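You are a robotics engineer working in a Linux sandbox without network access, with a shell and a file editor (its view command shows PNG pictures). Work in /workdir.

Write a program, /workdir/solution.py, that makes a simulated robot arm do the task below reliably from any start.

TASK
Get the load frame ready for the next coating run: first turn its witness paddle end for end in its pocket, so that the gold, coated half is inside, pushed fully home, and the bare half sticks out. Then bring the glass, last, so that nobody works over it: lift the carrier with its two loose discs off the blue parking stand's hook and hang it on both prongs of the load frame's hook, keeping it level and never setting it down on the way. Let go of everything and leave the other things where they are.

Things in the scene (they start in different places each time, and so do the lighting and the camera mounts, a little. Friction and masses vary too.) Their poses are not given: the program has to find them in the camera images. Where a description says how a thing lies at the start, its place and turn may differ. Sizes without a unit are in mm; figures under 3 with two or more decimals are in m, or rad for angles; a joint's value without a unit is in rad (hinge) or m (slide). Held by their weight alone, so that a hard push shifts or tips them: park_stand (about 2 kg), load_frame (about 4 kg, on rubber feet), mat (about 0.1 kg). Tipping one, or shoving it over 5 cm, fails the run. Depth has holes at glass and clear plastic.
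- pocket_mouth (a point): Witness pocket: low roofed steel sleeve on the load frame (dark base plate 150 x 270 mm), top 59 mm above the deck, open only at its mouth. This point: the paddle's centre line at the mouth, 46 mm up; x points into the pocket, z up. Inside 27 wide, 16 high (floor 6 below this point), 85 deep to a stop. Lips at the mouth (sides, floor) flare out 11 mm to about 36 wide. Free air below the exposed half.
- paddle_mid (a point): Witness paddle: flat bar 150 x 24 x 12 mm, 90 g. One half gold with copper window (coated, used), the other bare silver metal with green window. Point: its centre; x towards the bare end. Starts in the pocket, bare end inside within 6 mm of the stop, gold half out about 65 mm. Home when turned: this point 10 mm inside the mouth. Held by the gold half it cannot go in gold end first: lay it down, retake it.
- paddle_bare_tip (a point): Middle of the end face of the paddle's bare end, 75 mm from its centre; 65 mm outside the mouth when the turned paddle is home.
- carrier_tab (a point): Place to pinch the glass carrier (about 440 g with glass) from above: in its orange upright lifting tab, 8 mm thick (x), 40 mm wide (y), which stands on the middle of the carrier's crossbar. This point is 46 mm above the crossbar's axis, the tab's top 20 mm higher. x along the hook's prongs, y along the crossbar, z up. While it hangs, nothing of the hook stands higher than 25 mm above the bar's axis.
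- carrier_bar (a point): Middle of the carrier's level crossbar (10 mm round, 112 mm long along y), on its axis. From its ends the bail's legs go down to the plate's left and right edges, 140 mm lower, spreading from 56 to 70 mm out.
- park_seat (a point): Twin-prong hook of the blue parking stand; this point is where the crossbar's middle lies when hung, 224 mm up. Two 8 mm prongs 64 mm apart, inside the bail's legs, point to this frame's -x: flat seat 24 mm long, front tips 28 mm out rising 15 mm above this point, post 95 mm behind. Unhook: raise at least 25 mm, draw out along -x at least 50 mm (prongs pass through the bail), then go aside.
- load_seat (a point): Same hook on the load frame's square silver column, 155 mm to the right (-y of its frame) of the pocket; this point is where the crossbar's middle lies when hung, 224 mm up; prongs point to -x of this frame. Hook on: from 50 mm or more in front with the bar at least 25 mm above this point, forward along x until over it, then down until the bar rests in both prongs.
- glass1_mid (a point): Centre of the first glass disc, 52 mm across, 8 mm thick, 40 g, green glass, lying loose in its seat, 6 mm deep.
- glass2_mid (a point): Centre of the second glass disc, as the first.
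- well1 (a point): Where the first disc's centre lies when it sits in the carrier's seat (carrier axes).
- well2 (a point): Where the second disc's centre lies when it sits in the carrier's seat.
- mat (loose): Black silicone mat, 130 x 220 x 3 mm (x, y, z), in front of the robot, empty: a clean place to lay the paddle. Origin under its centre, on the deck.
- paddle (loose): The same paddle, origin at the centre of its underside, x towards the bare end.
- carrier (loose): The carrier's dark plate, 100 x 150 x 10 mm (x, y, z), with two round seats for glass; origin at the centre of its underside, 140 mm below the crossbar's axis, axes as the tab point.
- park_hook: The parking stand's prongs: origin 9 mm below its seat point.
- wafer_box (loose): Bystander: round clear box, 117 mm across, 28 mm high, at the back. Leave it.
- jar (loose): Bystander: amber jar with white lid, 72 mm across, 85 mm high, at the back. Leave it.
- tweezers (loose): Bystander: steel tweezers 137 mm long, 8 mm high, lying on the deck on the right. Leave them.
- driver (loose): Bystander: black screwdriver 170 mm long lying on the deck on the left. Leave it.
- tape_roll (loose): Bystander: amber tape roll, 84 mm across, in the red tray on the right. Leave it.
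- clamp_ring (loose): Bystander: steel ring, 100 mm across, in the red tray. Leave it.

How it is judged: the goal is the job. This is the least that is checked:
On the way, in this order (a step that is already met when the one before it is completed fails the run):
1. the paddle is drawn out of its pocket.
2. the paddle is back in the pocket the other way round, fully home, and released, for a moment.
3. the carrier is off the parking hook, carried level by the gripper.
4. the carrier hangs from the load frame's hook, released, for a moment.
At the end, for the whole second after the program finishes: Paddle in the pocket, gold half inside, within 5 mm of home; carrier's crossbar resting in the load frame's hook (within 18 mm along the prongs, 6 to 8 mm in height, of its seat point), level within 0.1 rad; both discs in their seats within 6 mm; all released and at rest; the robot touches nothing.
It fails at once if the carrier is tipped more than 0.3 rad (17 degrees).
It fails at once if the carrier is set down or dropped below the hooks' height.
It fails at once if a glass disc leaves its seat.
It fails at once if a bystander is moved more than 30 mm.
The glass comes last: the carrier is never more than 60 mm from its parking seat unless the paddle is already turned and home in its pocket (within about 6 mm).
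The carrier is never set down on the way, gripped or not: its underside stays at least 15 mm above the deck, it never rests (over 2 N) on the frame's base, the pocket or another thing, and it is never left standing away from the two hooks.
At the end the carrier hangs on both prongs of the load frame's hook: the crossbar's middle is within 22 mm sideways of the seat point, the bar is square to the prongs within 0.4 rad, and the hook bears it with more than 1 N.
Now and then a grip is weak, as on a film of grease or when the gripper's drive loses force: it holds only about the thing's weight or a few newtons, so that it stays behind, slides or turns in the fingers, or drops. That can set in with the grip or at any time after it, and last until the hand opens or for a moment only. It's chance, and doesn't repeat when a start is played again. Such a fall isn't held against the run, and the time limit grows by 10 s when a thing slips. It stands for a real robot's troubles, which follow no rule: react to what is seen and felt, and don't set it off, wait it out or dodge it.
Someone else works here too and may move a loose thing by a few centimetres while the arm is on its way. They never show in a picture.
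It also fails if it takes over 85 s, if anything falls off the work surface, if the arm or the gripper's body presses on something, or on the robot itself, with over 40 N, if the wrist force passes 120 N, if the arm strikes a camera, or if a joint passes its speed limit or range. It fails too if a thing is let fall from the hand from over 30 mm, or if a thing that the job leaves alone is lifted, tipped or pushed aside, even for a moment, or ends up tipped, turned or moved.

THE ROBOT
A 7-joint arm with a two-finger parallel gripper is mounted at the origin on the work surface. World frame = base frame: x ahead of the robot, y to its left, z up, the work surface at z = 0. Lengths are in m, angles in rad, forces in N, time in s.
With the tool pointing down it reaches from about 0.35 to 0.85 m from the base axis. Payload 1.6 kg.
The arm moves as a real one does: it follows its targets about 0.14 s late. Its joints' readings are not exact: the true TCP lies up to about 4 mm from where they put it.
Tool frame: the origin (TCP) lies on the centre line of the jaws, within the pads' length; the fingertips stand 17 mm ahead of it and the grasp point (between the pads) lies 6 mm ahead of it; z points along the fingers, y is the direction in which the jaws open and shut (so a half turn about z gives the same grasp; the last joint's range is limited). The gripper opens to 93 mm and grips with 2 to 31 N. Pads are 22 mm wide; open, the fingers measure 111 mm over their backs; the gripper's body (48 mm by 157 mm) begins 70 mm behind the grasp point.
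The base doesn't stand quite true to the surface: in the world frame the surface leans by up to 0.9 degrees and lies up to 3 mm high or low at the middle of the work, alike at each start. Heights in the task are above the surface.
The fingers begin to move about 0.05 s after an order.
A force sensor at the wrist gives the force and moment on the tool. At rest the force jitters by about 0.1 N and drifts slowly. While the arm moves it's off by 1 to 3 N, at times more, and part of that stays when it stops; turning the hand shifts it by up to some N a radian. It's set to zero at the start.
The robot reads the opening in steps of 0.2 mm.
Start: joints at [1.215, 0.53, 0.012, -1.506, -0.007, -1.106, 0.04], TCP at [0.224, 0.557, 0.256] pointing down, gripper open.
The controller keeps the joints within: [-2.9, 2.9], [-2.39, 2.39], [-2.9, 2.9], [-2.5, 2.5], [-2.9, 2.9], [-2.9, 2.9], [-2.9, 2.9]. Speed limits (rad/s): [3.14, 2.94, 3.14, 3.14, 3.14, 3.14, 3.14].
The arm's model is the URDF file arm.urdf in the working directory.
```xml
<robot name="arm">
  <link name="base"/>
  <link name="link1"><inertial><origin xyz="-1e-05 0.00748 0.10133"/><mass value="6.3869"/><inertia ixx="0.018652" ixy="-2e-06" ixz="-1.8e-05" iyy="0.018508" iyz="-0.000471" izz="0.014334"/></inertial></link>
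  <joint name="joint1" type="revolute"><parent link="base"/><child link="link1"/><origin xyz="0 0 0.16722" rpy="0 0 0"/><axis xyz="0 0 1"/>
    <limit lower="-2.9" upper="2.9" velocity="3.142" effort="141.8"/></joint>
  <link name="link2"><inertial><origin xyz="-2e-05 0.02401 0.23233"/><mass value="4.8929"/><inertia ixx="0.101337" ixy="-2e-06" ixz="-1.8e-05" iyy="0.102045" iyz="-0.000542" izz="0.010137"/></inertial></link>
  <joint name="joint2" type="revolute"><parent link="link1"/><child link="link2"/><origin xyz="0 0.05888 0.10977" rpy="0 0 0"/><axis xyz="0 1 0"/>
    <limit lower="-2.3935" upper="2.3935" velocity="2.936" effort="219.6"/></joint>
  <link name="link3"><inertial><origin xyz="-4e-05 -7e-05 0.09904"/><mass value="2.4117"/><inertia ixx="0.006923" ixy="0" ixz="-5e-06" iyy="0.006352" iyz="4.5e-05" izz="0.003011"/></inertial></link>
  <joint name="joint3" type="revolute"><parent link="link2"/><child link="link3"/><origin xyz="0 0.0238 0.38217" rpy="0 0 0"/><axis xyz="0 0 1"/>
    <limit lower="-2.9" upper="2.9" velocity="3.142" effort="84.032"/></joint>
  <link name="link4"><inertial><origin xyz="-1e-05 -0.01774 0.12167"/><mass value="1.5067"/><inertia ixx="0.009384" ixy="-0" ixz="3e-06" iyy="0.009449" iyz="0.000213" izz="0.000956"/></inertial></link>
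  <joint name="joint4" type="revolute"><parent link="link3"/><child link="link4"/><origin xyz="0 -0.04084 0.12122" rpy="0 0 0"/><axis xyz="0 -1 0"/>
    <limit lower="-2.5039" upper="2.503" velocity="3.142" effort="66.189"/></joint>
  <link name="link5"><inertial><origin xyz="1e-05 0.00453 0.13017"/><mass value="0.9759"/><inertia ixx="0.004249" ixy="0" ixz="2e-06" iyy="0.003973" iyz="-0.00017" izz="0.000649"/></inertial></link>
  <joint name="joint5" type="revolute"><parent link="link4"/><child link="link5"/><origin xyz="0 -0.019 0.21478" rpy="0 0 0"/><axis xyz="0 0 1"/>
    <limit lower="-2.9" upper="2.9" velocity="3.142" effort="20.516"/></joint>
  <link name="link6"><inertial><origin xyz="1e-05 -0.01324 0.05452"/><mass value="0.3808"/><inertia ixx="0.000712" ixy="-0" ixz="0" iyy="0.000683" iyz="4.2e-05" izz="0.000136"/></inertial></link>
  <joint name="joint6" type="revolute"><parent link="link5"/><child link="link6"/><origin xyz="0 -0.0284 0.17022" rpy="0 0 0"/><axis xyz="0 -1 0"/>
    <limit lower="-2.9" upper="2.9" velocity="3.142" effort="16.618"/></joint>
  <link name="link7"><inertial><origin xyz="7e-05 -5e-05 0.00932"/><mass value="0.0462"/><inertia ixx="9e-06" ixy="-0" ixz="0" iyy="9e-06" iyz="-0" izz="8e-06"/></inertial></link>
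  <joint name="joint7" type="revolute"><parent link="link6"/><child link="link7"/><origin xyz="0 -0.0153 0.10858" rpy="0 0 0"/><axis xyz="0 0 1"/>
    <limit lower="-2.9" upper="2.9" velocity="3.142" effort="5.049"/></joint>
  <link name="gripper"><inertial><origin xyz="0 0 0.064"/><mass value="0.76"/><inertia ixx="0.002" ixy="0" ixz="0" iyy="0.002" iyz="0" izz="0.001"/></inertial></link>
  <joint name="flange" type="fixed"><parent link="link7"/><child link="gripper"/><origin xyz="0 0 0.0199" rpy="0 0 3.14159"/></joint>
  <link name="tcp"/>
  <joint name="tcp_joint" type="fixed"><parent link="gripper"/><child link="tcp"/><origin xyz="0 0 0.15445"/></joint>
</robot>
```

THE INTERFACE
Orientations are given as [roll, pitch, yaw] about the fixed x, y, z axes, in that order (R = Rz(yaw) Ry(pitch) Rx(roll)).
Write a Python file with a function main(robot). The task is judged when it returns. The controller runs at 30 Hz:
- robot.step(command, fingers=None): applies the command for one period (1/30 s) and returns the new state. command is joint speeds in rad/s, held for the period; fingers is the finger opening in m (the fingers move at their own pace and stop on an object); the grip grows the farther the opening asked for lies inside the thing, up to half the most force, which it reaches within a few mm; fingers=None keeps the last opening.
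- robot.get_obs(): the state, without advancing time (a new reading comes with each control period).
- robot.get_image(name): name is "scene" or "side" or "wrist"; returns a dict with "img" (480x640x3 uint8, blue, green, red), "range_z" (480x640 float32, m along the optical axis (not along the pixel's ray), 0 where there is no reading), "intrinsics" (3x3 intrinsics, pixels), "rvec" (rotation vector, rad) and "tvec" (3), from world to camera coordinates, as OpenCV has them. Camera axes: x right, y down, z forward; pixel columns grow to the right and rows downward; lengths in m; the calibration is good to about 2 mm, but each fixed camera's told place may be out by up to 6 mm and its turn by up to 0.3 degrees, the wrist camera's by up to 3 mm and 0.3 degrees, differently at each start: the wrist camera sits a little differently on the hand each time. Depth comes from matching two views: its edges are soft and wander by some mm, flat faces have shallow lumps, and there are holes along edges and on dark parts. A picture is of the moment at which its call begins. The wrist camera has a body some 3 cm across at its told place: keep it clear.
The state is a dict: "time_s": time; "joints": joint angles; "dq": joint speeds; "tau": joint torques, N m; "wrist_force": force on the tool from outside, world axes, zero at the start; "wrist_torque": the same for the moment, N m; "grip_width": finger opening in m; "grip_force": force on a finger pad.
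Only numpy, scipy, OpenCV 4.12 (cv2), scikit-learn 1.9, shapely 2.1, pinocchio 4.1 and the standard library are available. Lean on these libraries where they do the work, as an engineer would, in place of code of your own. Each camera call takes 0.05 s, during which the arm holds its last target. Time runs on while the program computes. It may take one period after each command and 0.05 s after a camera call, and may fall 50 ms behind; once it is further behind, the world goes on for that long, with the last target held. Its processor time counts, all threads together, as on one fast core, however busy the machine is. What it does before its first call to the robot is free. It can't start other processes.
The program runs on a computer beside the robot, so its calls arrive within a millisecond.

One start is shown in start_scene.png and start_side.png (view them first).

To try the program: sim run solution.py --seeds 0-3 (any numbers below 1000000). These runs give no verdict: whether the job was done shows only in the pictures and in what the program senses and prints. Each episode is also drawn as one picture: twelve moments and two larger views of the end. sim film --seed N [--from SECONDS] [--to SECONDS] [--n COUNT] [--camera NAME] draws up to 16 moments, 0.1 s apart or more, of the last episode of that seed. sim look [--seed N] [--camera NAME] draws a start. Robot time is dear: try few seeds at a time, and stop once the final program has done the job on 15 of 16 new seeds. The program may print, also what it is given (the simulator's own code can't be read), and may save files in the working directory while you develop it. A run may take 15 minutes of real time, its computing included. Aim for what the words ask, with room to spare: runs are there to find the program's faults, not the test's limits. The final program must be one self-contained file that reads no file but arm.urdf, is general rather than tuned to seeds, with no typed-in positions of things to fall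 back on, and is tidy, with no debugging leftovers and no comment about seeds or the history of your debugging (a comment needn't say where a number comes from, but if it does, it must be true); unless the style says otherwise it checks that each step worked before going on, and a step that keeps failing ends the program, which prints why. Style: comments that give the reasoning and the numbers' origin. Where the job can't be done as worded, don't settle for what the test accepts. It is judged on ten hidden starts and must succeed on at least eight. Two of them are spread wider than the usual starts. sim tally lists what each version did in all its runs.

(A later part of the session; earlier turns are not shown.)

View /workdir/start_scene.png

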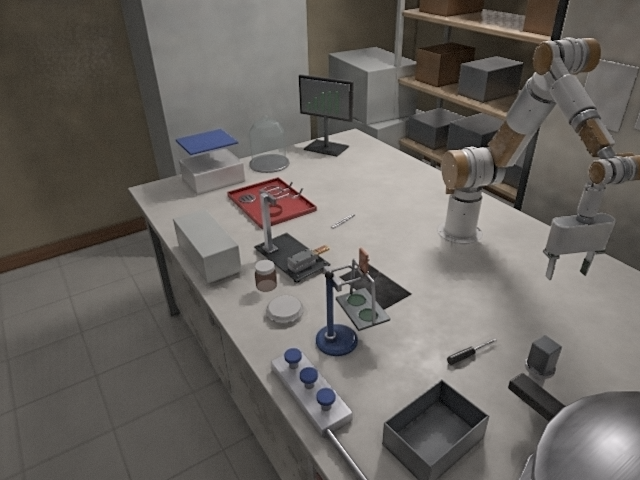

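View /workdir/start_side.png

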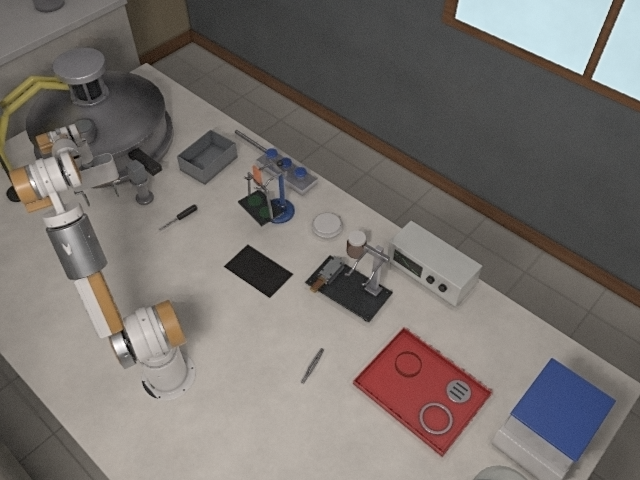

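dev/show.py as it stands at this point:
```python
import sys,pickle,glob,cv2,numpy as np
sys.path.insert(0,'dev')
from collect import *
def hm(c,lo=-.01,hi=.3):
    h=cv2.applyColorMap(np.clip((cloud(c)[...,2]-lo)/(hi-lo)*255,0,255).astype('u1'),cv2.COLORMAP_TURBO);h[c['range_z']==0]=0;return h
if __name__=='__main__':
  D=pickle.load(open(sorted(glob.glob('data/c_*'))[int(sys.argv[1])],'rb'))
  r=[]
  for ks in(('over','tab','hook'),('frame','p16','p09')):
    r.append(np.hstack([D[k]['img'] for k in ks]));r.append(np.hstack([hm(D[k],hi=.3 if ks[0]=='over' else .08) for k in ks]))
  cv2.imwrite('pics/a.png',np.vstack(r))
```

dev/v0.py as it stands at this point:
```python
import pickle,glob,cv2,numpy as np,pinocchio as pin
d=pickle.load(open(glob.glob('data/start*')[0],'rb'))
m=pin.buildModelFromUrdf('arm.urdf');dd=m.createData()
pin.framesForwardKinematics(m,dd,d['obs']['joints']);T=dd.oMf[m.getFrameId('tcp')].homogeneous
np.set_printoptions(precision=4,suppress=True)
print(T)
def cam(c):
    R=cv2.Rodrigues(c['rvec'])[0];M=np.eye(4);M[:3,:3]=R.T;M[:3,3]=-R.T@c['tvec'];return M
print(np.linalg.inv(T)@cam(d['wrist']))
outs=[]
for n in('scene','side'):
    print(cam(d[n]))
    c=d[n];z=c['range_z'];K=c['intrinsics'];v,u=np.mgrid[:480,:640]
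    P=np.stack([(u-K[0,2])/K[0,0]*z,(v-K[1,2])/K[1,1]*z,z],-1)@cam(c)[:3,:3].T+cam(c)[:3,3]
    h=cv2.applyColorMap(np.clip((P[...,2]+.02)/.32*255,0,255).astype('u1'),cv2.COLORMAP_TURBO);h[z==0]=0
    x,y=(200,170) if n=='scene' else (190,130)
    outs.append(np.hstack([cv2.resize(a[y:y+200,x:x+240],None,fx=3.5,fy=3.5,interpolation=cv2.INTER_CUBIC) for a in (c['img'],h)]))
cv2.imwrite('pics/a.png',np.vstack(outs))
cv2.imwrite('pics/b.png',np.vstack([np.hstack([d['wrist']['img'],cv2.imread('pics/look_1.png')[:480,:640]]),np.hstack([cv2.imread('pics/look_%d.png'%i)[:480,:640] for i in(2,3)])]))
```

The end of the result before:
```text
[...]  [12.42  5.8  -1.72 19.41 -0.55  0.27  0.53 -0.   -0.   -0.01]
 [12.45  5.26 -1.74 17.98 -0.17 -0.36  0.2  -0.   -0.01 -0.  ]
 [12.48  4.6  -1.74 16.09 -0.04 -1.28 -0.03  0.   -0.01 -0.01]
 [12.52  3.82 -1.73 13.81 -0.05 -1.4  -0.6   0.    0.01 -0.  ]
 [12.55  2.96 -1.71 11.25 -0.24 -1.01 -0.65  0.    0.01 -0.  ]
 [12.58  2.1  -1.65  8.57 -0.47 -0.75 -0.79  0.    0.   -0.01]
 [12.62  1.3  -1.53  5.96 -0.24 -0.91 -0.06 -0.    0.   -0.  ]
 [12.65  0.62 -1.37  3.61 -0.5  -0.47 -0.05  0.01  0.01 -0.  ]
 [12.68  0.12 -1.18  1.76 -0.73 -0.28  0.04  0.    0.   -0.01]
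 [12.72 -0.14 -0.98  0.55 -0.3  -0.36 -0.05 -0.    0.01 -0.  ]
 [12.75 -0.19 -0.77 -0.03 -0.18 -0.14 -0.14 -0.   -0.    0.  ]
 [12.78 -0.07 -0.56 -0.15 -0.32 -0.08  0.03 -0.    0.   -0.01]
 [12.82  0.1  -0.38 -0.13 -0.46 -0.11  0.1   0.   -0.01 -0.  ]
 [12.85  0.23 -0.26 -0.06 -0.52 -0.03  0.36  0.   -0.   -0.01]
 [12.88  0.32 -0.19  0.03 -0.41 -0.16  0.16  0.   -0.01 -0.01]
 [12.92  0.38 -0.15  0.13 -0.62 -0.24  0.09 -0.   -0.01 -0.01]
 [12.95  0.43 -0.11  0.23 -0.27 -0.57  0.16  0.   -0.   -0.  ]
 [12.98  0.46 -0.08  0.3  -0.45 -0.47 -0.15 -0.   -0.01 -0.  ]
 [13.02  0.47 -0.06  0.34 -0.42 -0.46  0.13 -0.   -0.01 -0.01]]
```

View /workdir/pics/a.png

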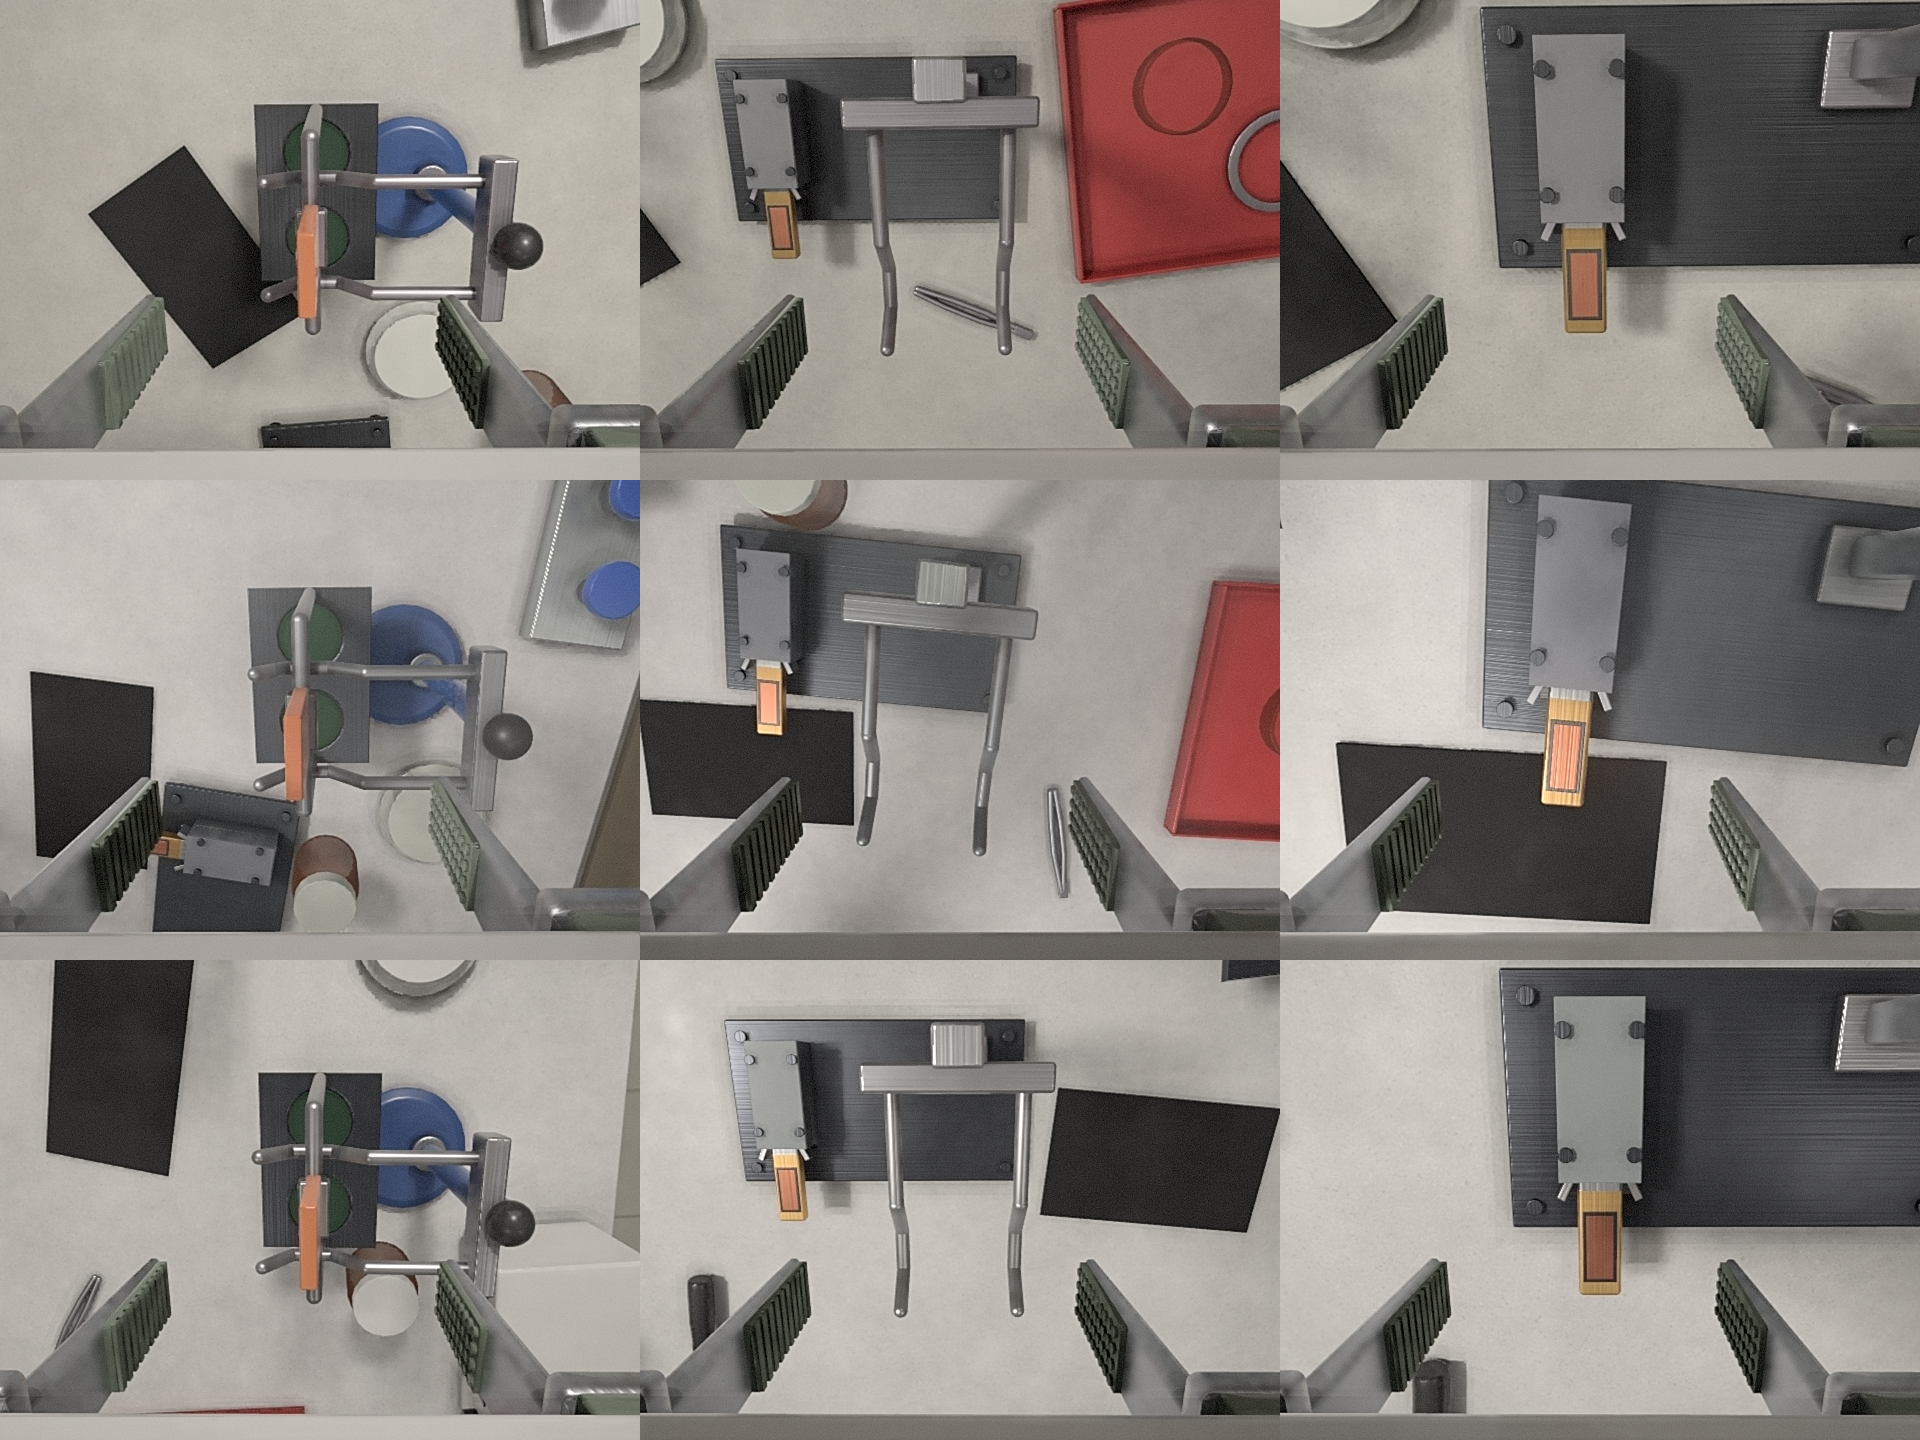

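```bash
cd /workdir; cat > dev/an2.py <<'E'
from show import *
np.set_printoptions(precision=2,suppress=True,linewidth=170)
def plot(pts,c,lim,sc,step=10):
    (x0,x1),(y0,y1)=lim;im=np.full((int((y1-y0)*sc),int((x1-x0)*sc),3),255,'u1')
    for x in range(x0,x1,step):
        cv2.line(im,(int((x-x0)*sc),0),(int((x-x0)*sc),9999),(210,210,210));cv2.putText(im,str(x),(int((x-x0)*sc),10),0,.3,(0,0,0))
    for y in range(y0,y1,step):
        cv2.line(im,(0,int((y1-y)*sc)),(9999,int((y1-y)*sc)),(210,210,210));cv2.putText(im,str(y),(0,int((y1-y)*sc)),0,.3,(0,0,0))
    for p,cc in zip(pts,c):
        u=((p[:,0]-x0)*sc).astype(int);v=((y1-p[:,1])*sc).astype(int);k=(u>=0)&(v>=0)&(u<im.shape[1])&(v<im.shape[0]);im[v[k],u[k]]=cc
    return im
def stack(ims):
    w=max(i.shape[1] for i in ims);return np.vstack([np.pad(i,((0,4),(0,w-i.shape[1]),(0,0))) for i in ims])
C=[(255,0,0),(0,160,0),(0,0,255),(0,0,0)]
if __name__=='__main__':
  Ds=[pickle.load(open(f,'rb')) for f in sorted(glob.glob('data/c_*'))]
  rows=[]
  for D,cc in zip(Ds,C):
    c=D['wrist'];T=fk(c['obs']['joints']);P=(cloud(c)[c['range_z']>0]-T[:3,3])@T[:3,:3]*1000;P=P[P[:,2]<40]
    rows.append(np.hstack([plot([P[:,[1,2]]],[cc],((-80,80),(-80,30)),4),plot([P[P[:,1]>0][:,[0,2]]],[cc],((-30,50),(-80,30)),4),plot([P[P[:,1]<0][:,[0,2]]],[cc],((-30,50),(-80,30)),4),plot([P[P[:,2]>-20][:,[0,1]]],[cc],((-30,50),(-55,55)),4)]))
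  cv2.imwrite('pics/a.png',stack(rows))
  Hs=[];Ps=[]
  for D in Ds:
    c=D['hook'];P=cloud(c)[c['range_z']>0];P[:,2]-=np.tan(np.radians(1.05))*(P[:,0]-.55)-.001
    P[:,0]+=np.tan(np.radians(1.05))*P[:,2]
    T=fk(c['obs']['joints']);L=(P-T[:3,3])@T[:3,:3]
    r=P[(abs(P[:,2]-.059)<.003)&(L[:,1]<-.1)&(L[:,1]>-.22)&(L[:,0]<.16)&(L[:,0]>-.03)]
    b=P[(abs(P[:,2]-.23)<.012)&(abs(L[:,1])<.1)]
    (cx,cy),(w,h),a=cv2.minAreaRect((b[:,:2]*1000).astype('f4'));a=np.radians((a+45)%90-45)
    R=Ro.from_euler('z',a).as_matrix();r=r@R;o=np.array([np.percentile(r[:,0],3),np.median(r[:,1]),0]);Hs.append((P@R-o)*1000)
  cv2.imwrite('pics/b.png',stack([plot([H[((H[:,2]>200)&(H[:,2]<260))|(abs(H[:,2]-56)<6)|(abs(H[:,2]-21)<3)][:,[1,0]] for H in Hs[:1]],C,((-250,60),(-80,130)),4),plot([H[:,[0,2]] for H in Hs],C,((-80,130),(200,260)),6),plot([H[abs(H[:,1])<30][:,[0,2]] for H in Hs],C,((-80,130),(-10,70)),6)]))
E
python3 dev/an2.py
```

View /workdir/pics/a.png

View /workdir/pics/b.png

View /workdir/pics/film_5_0.png

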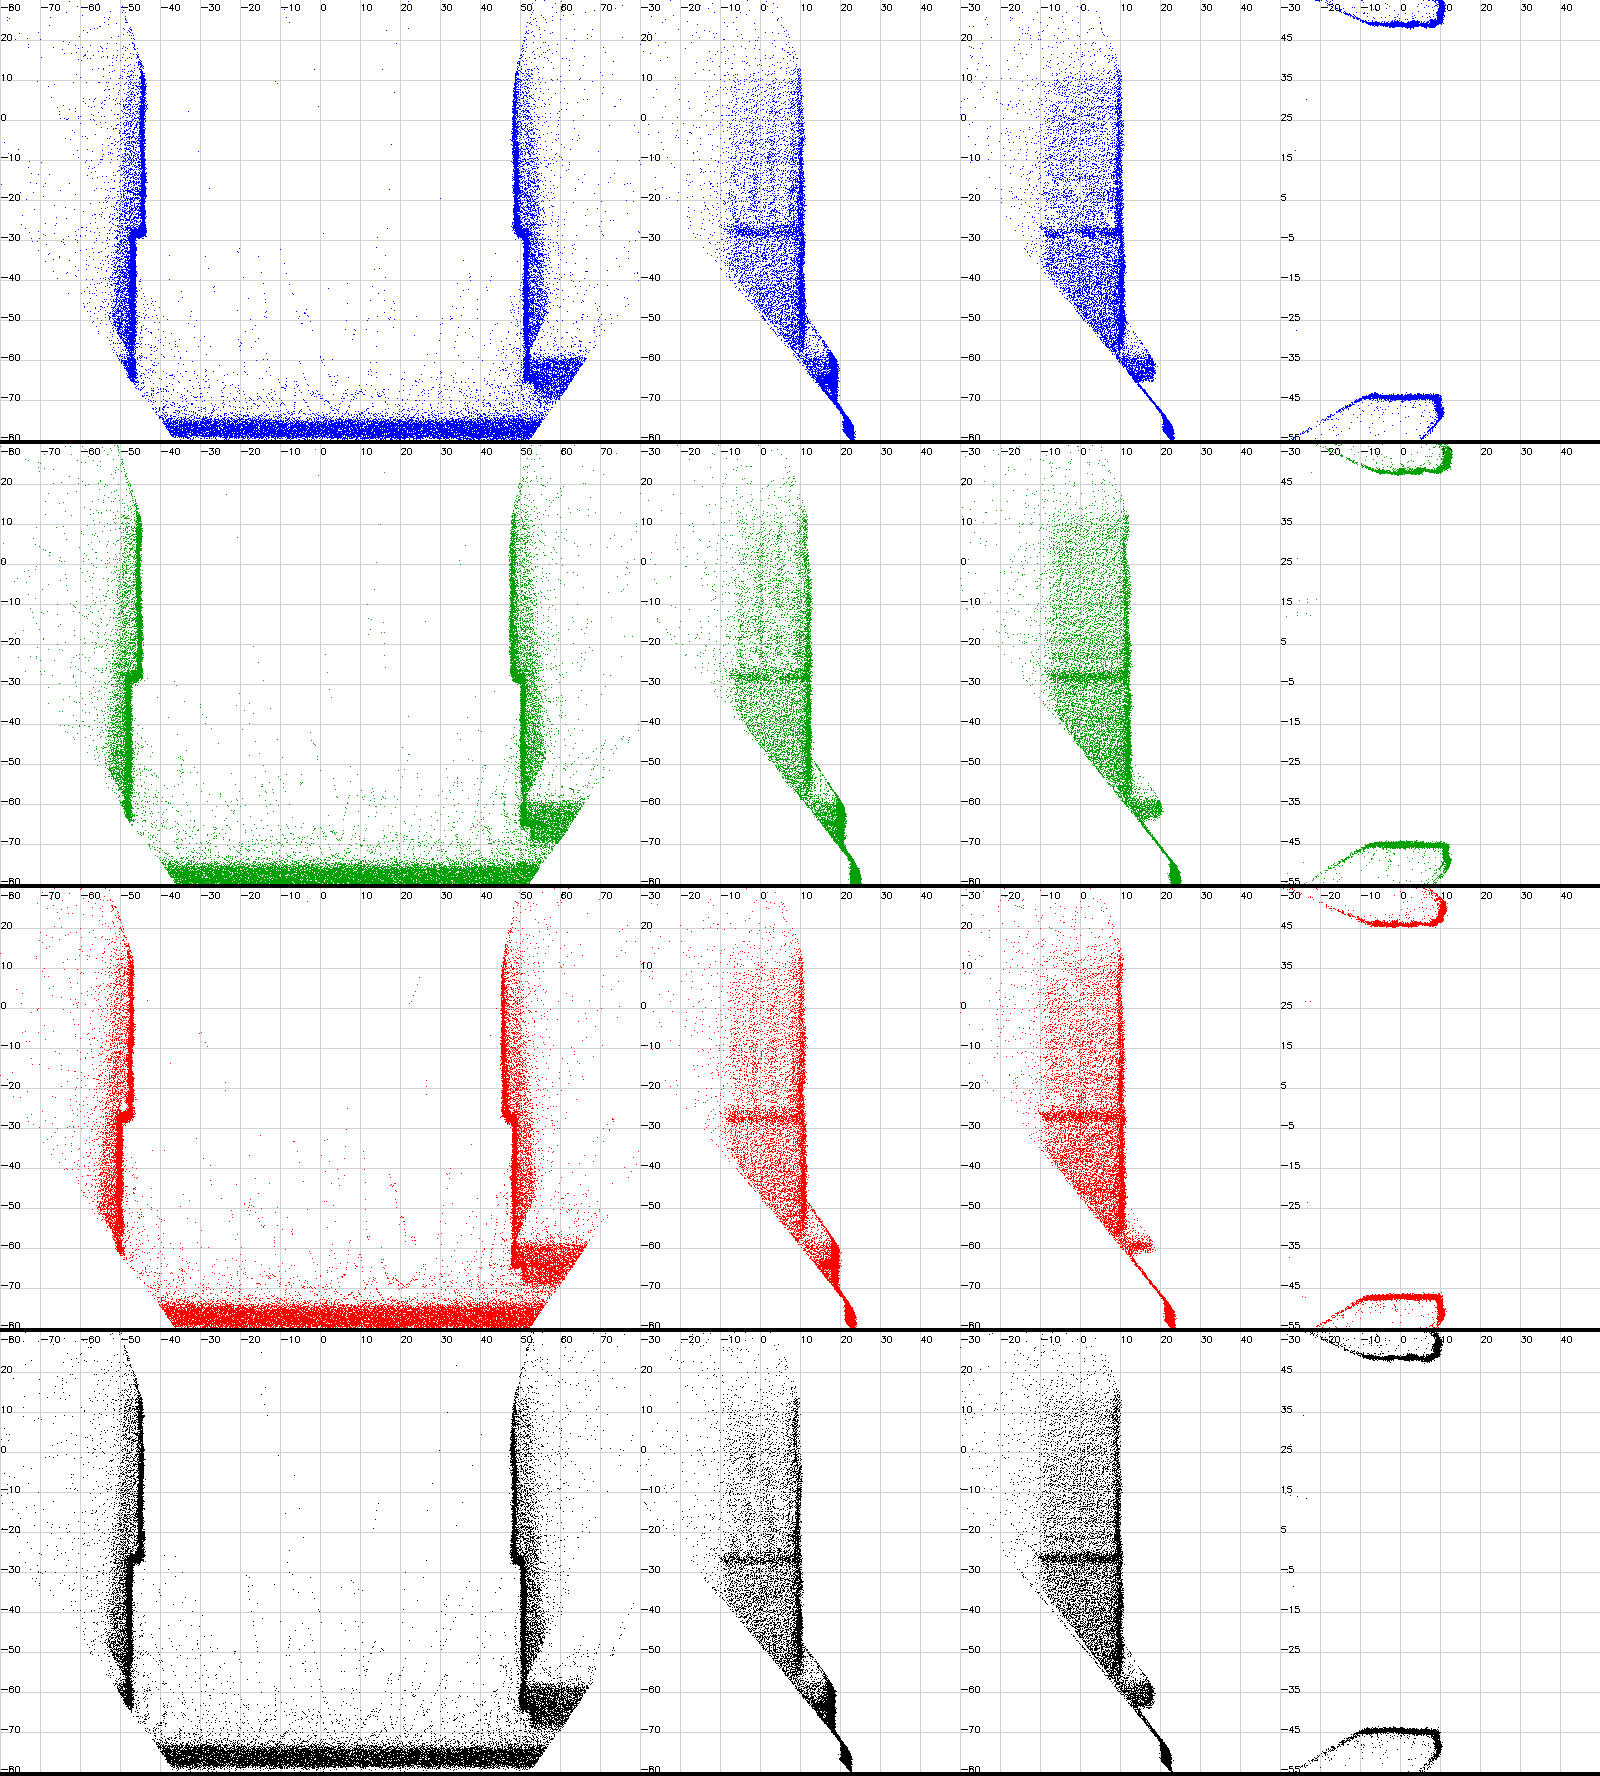

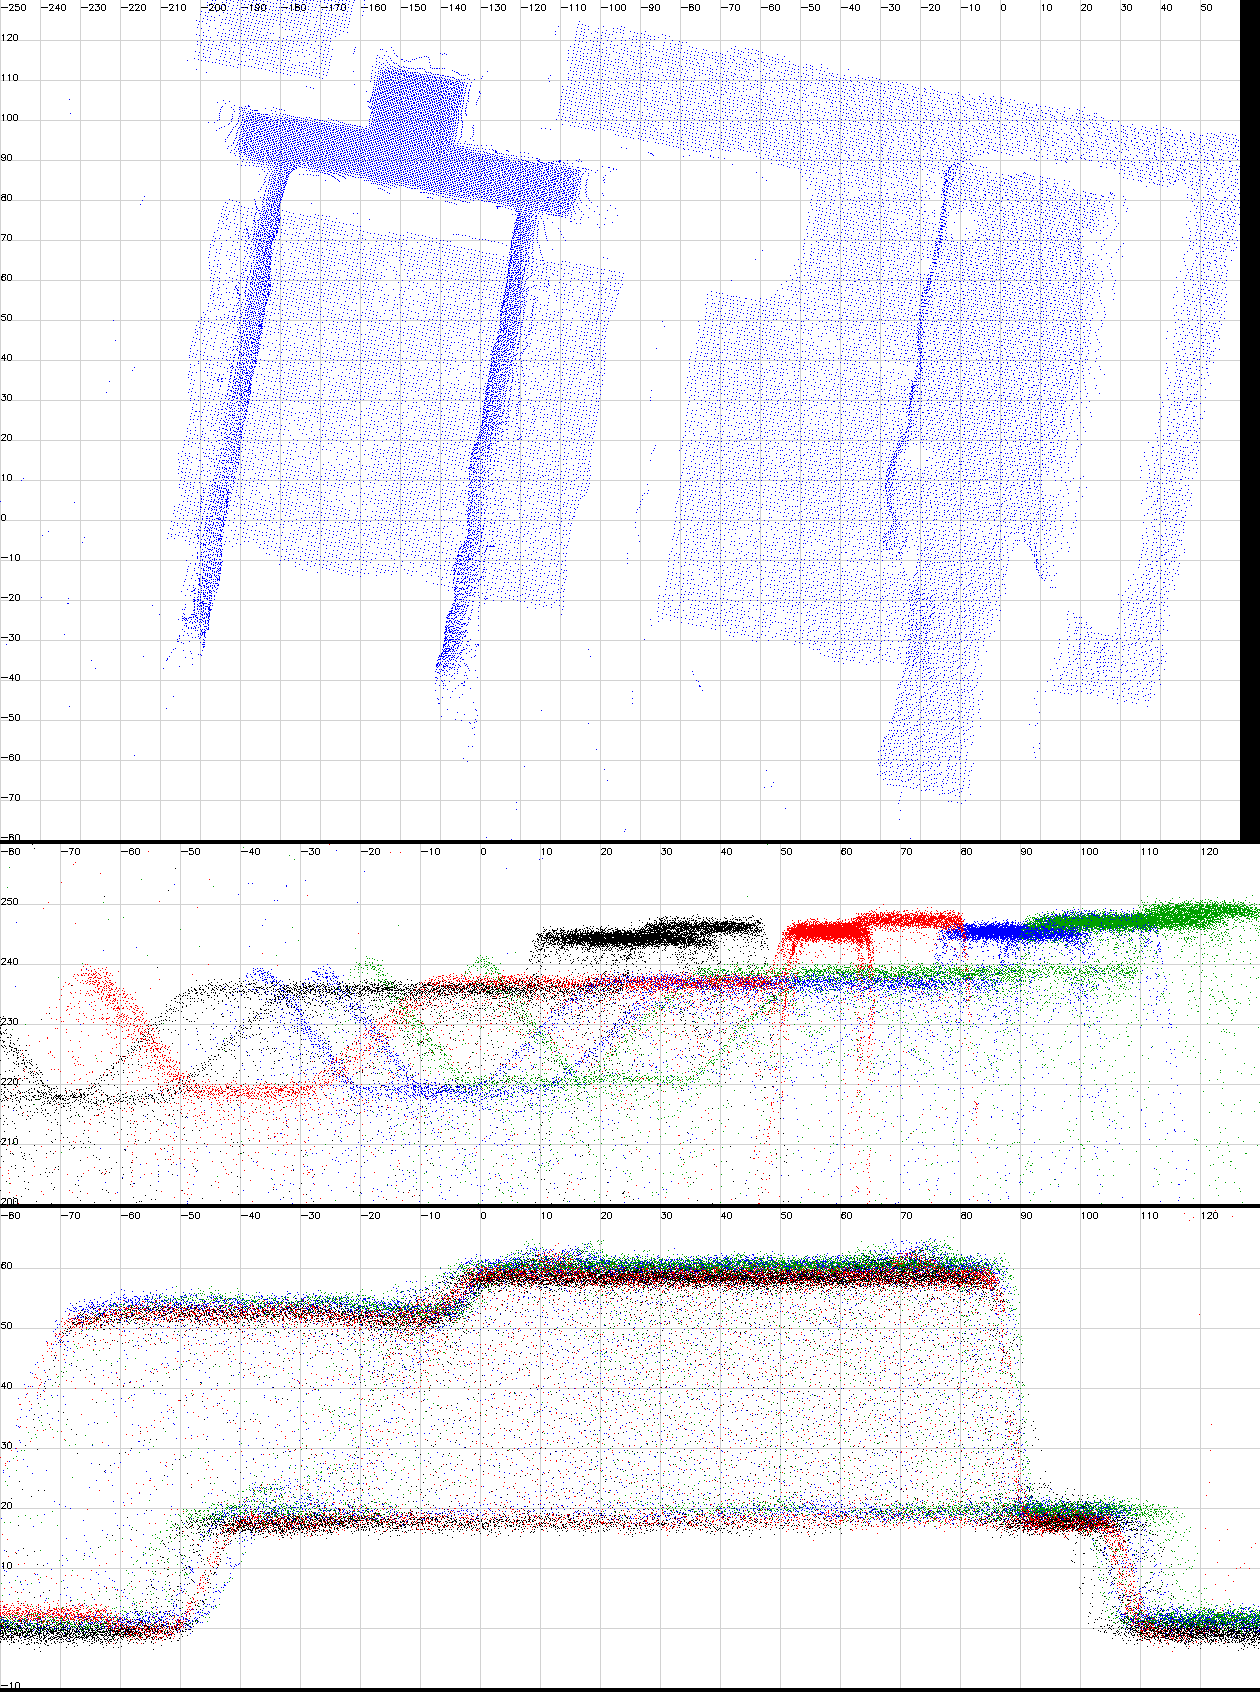

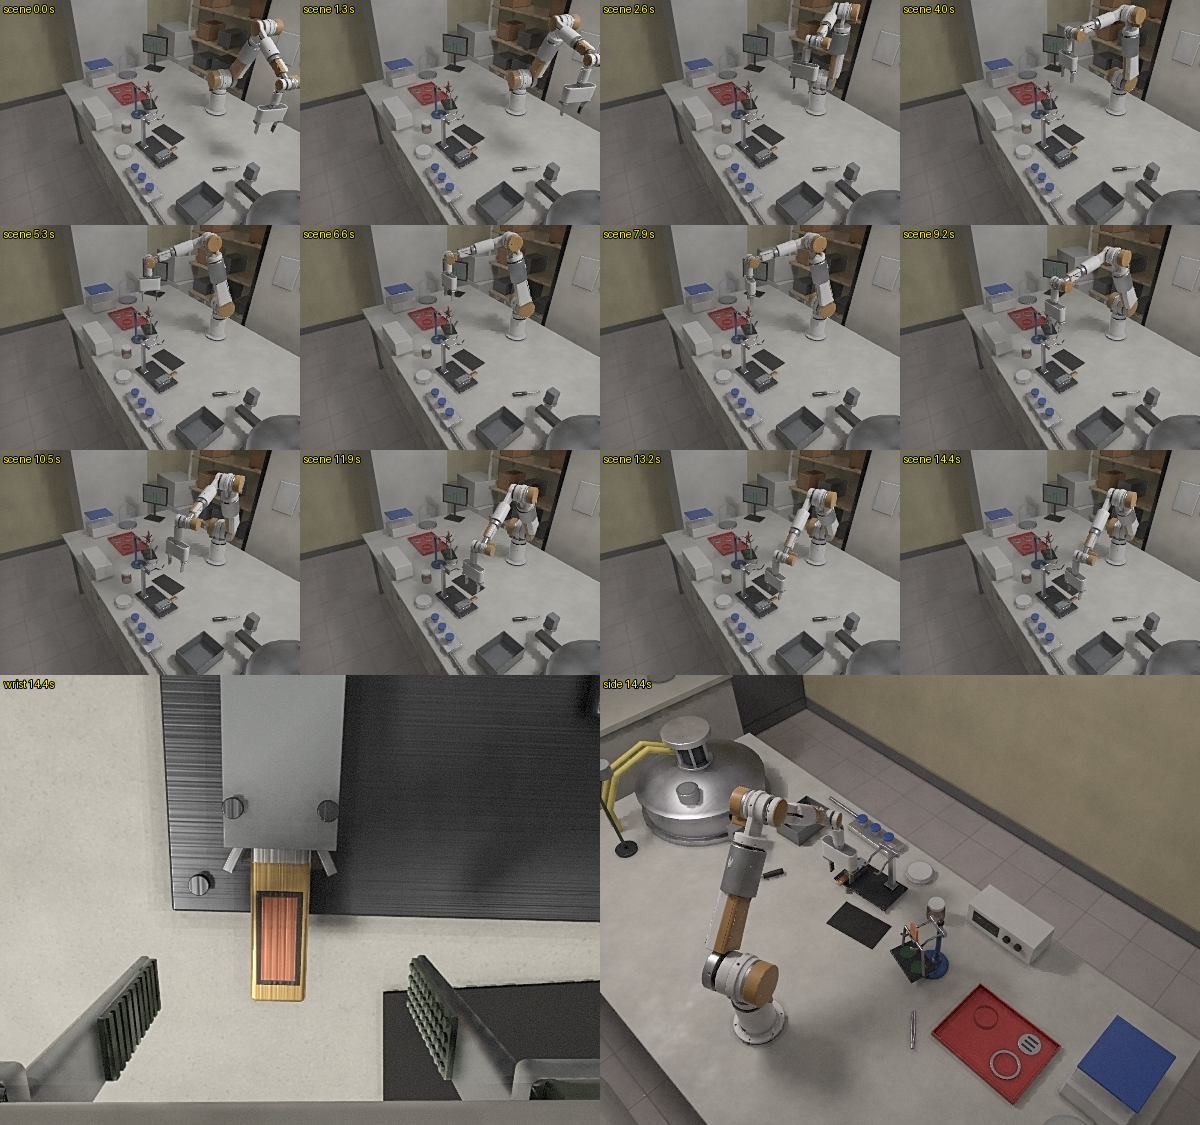

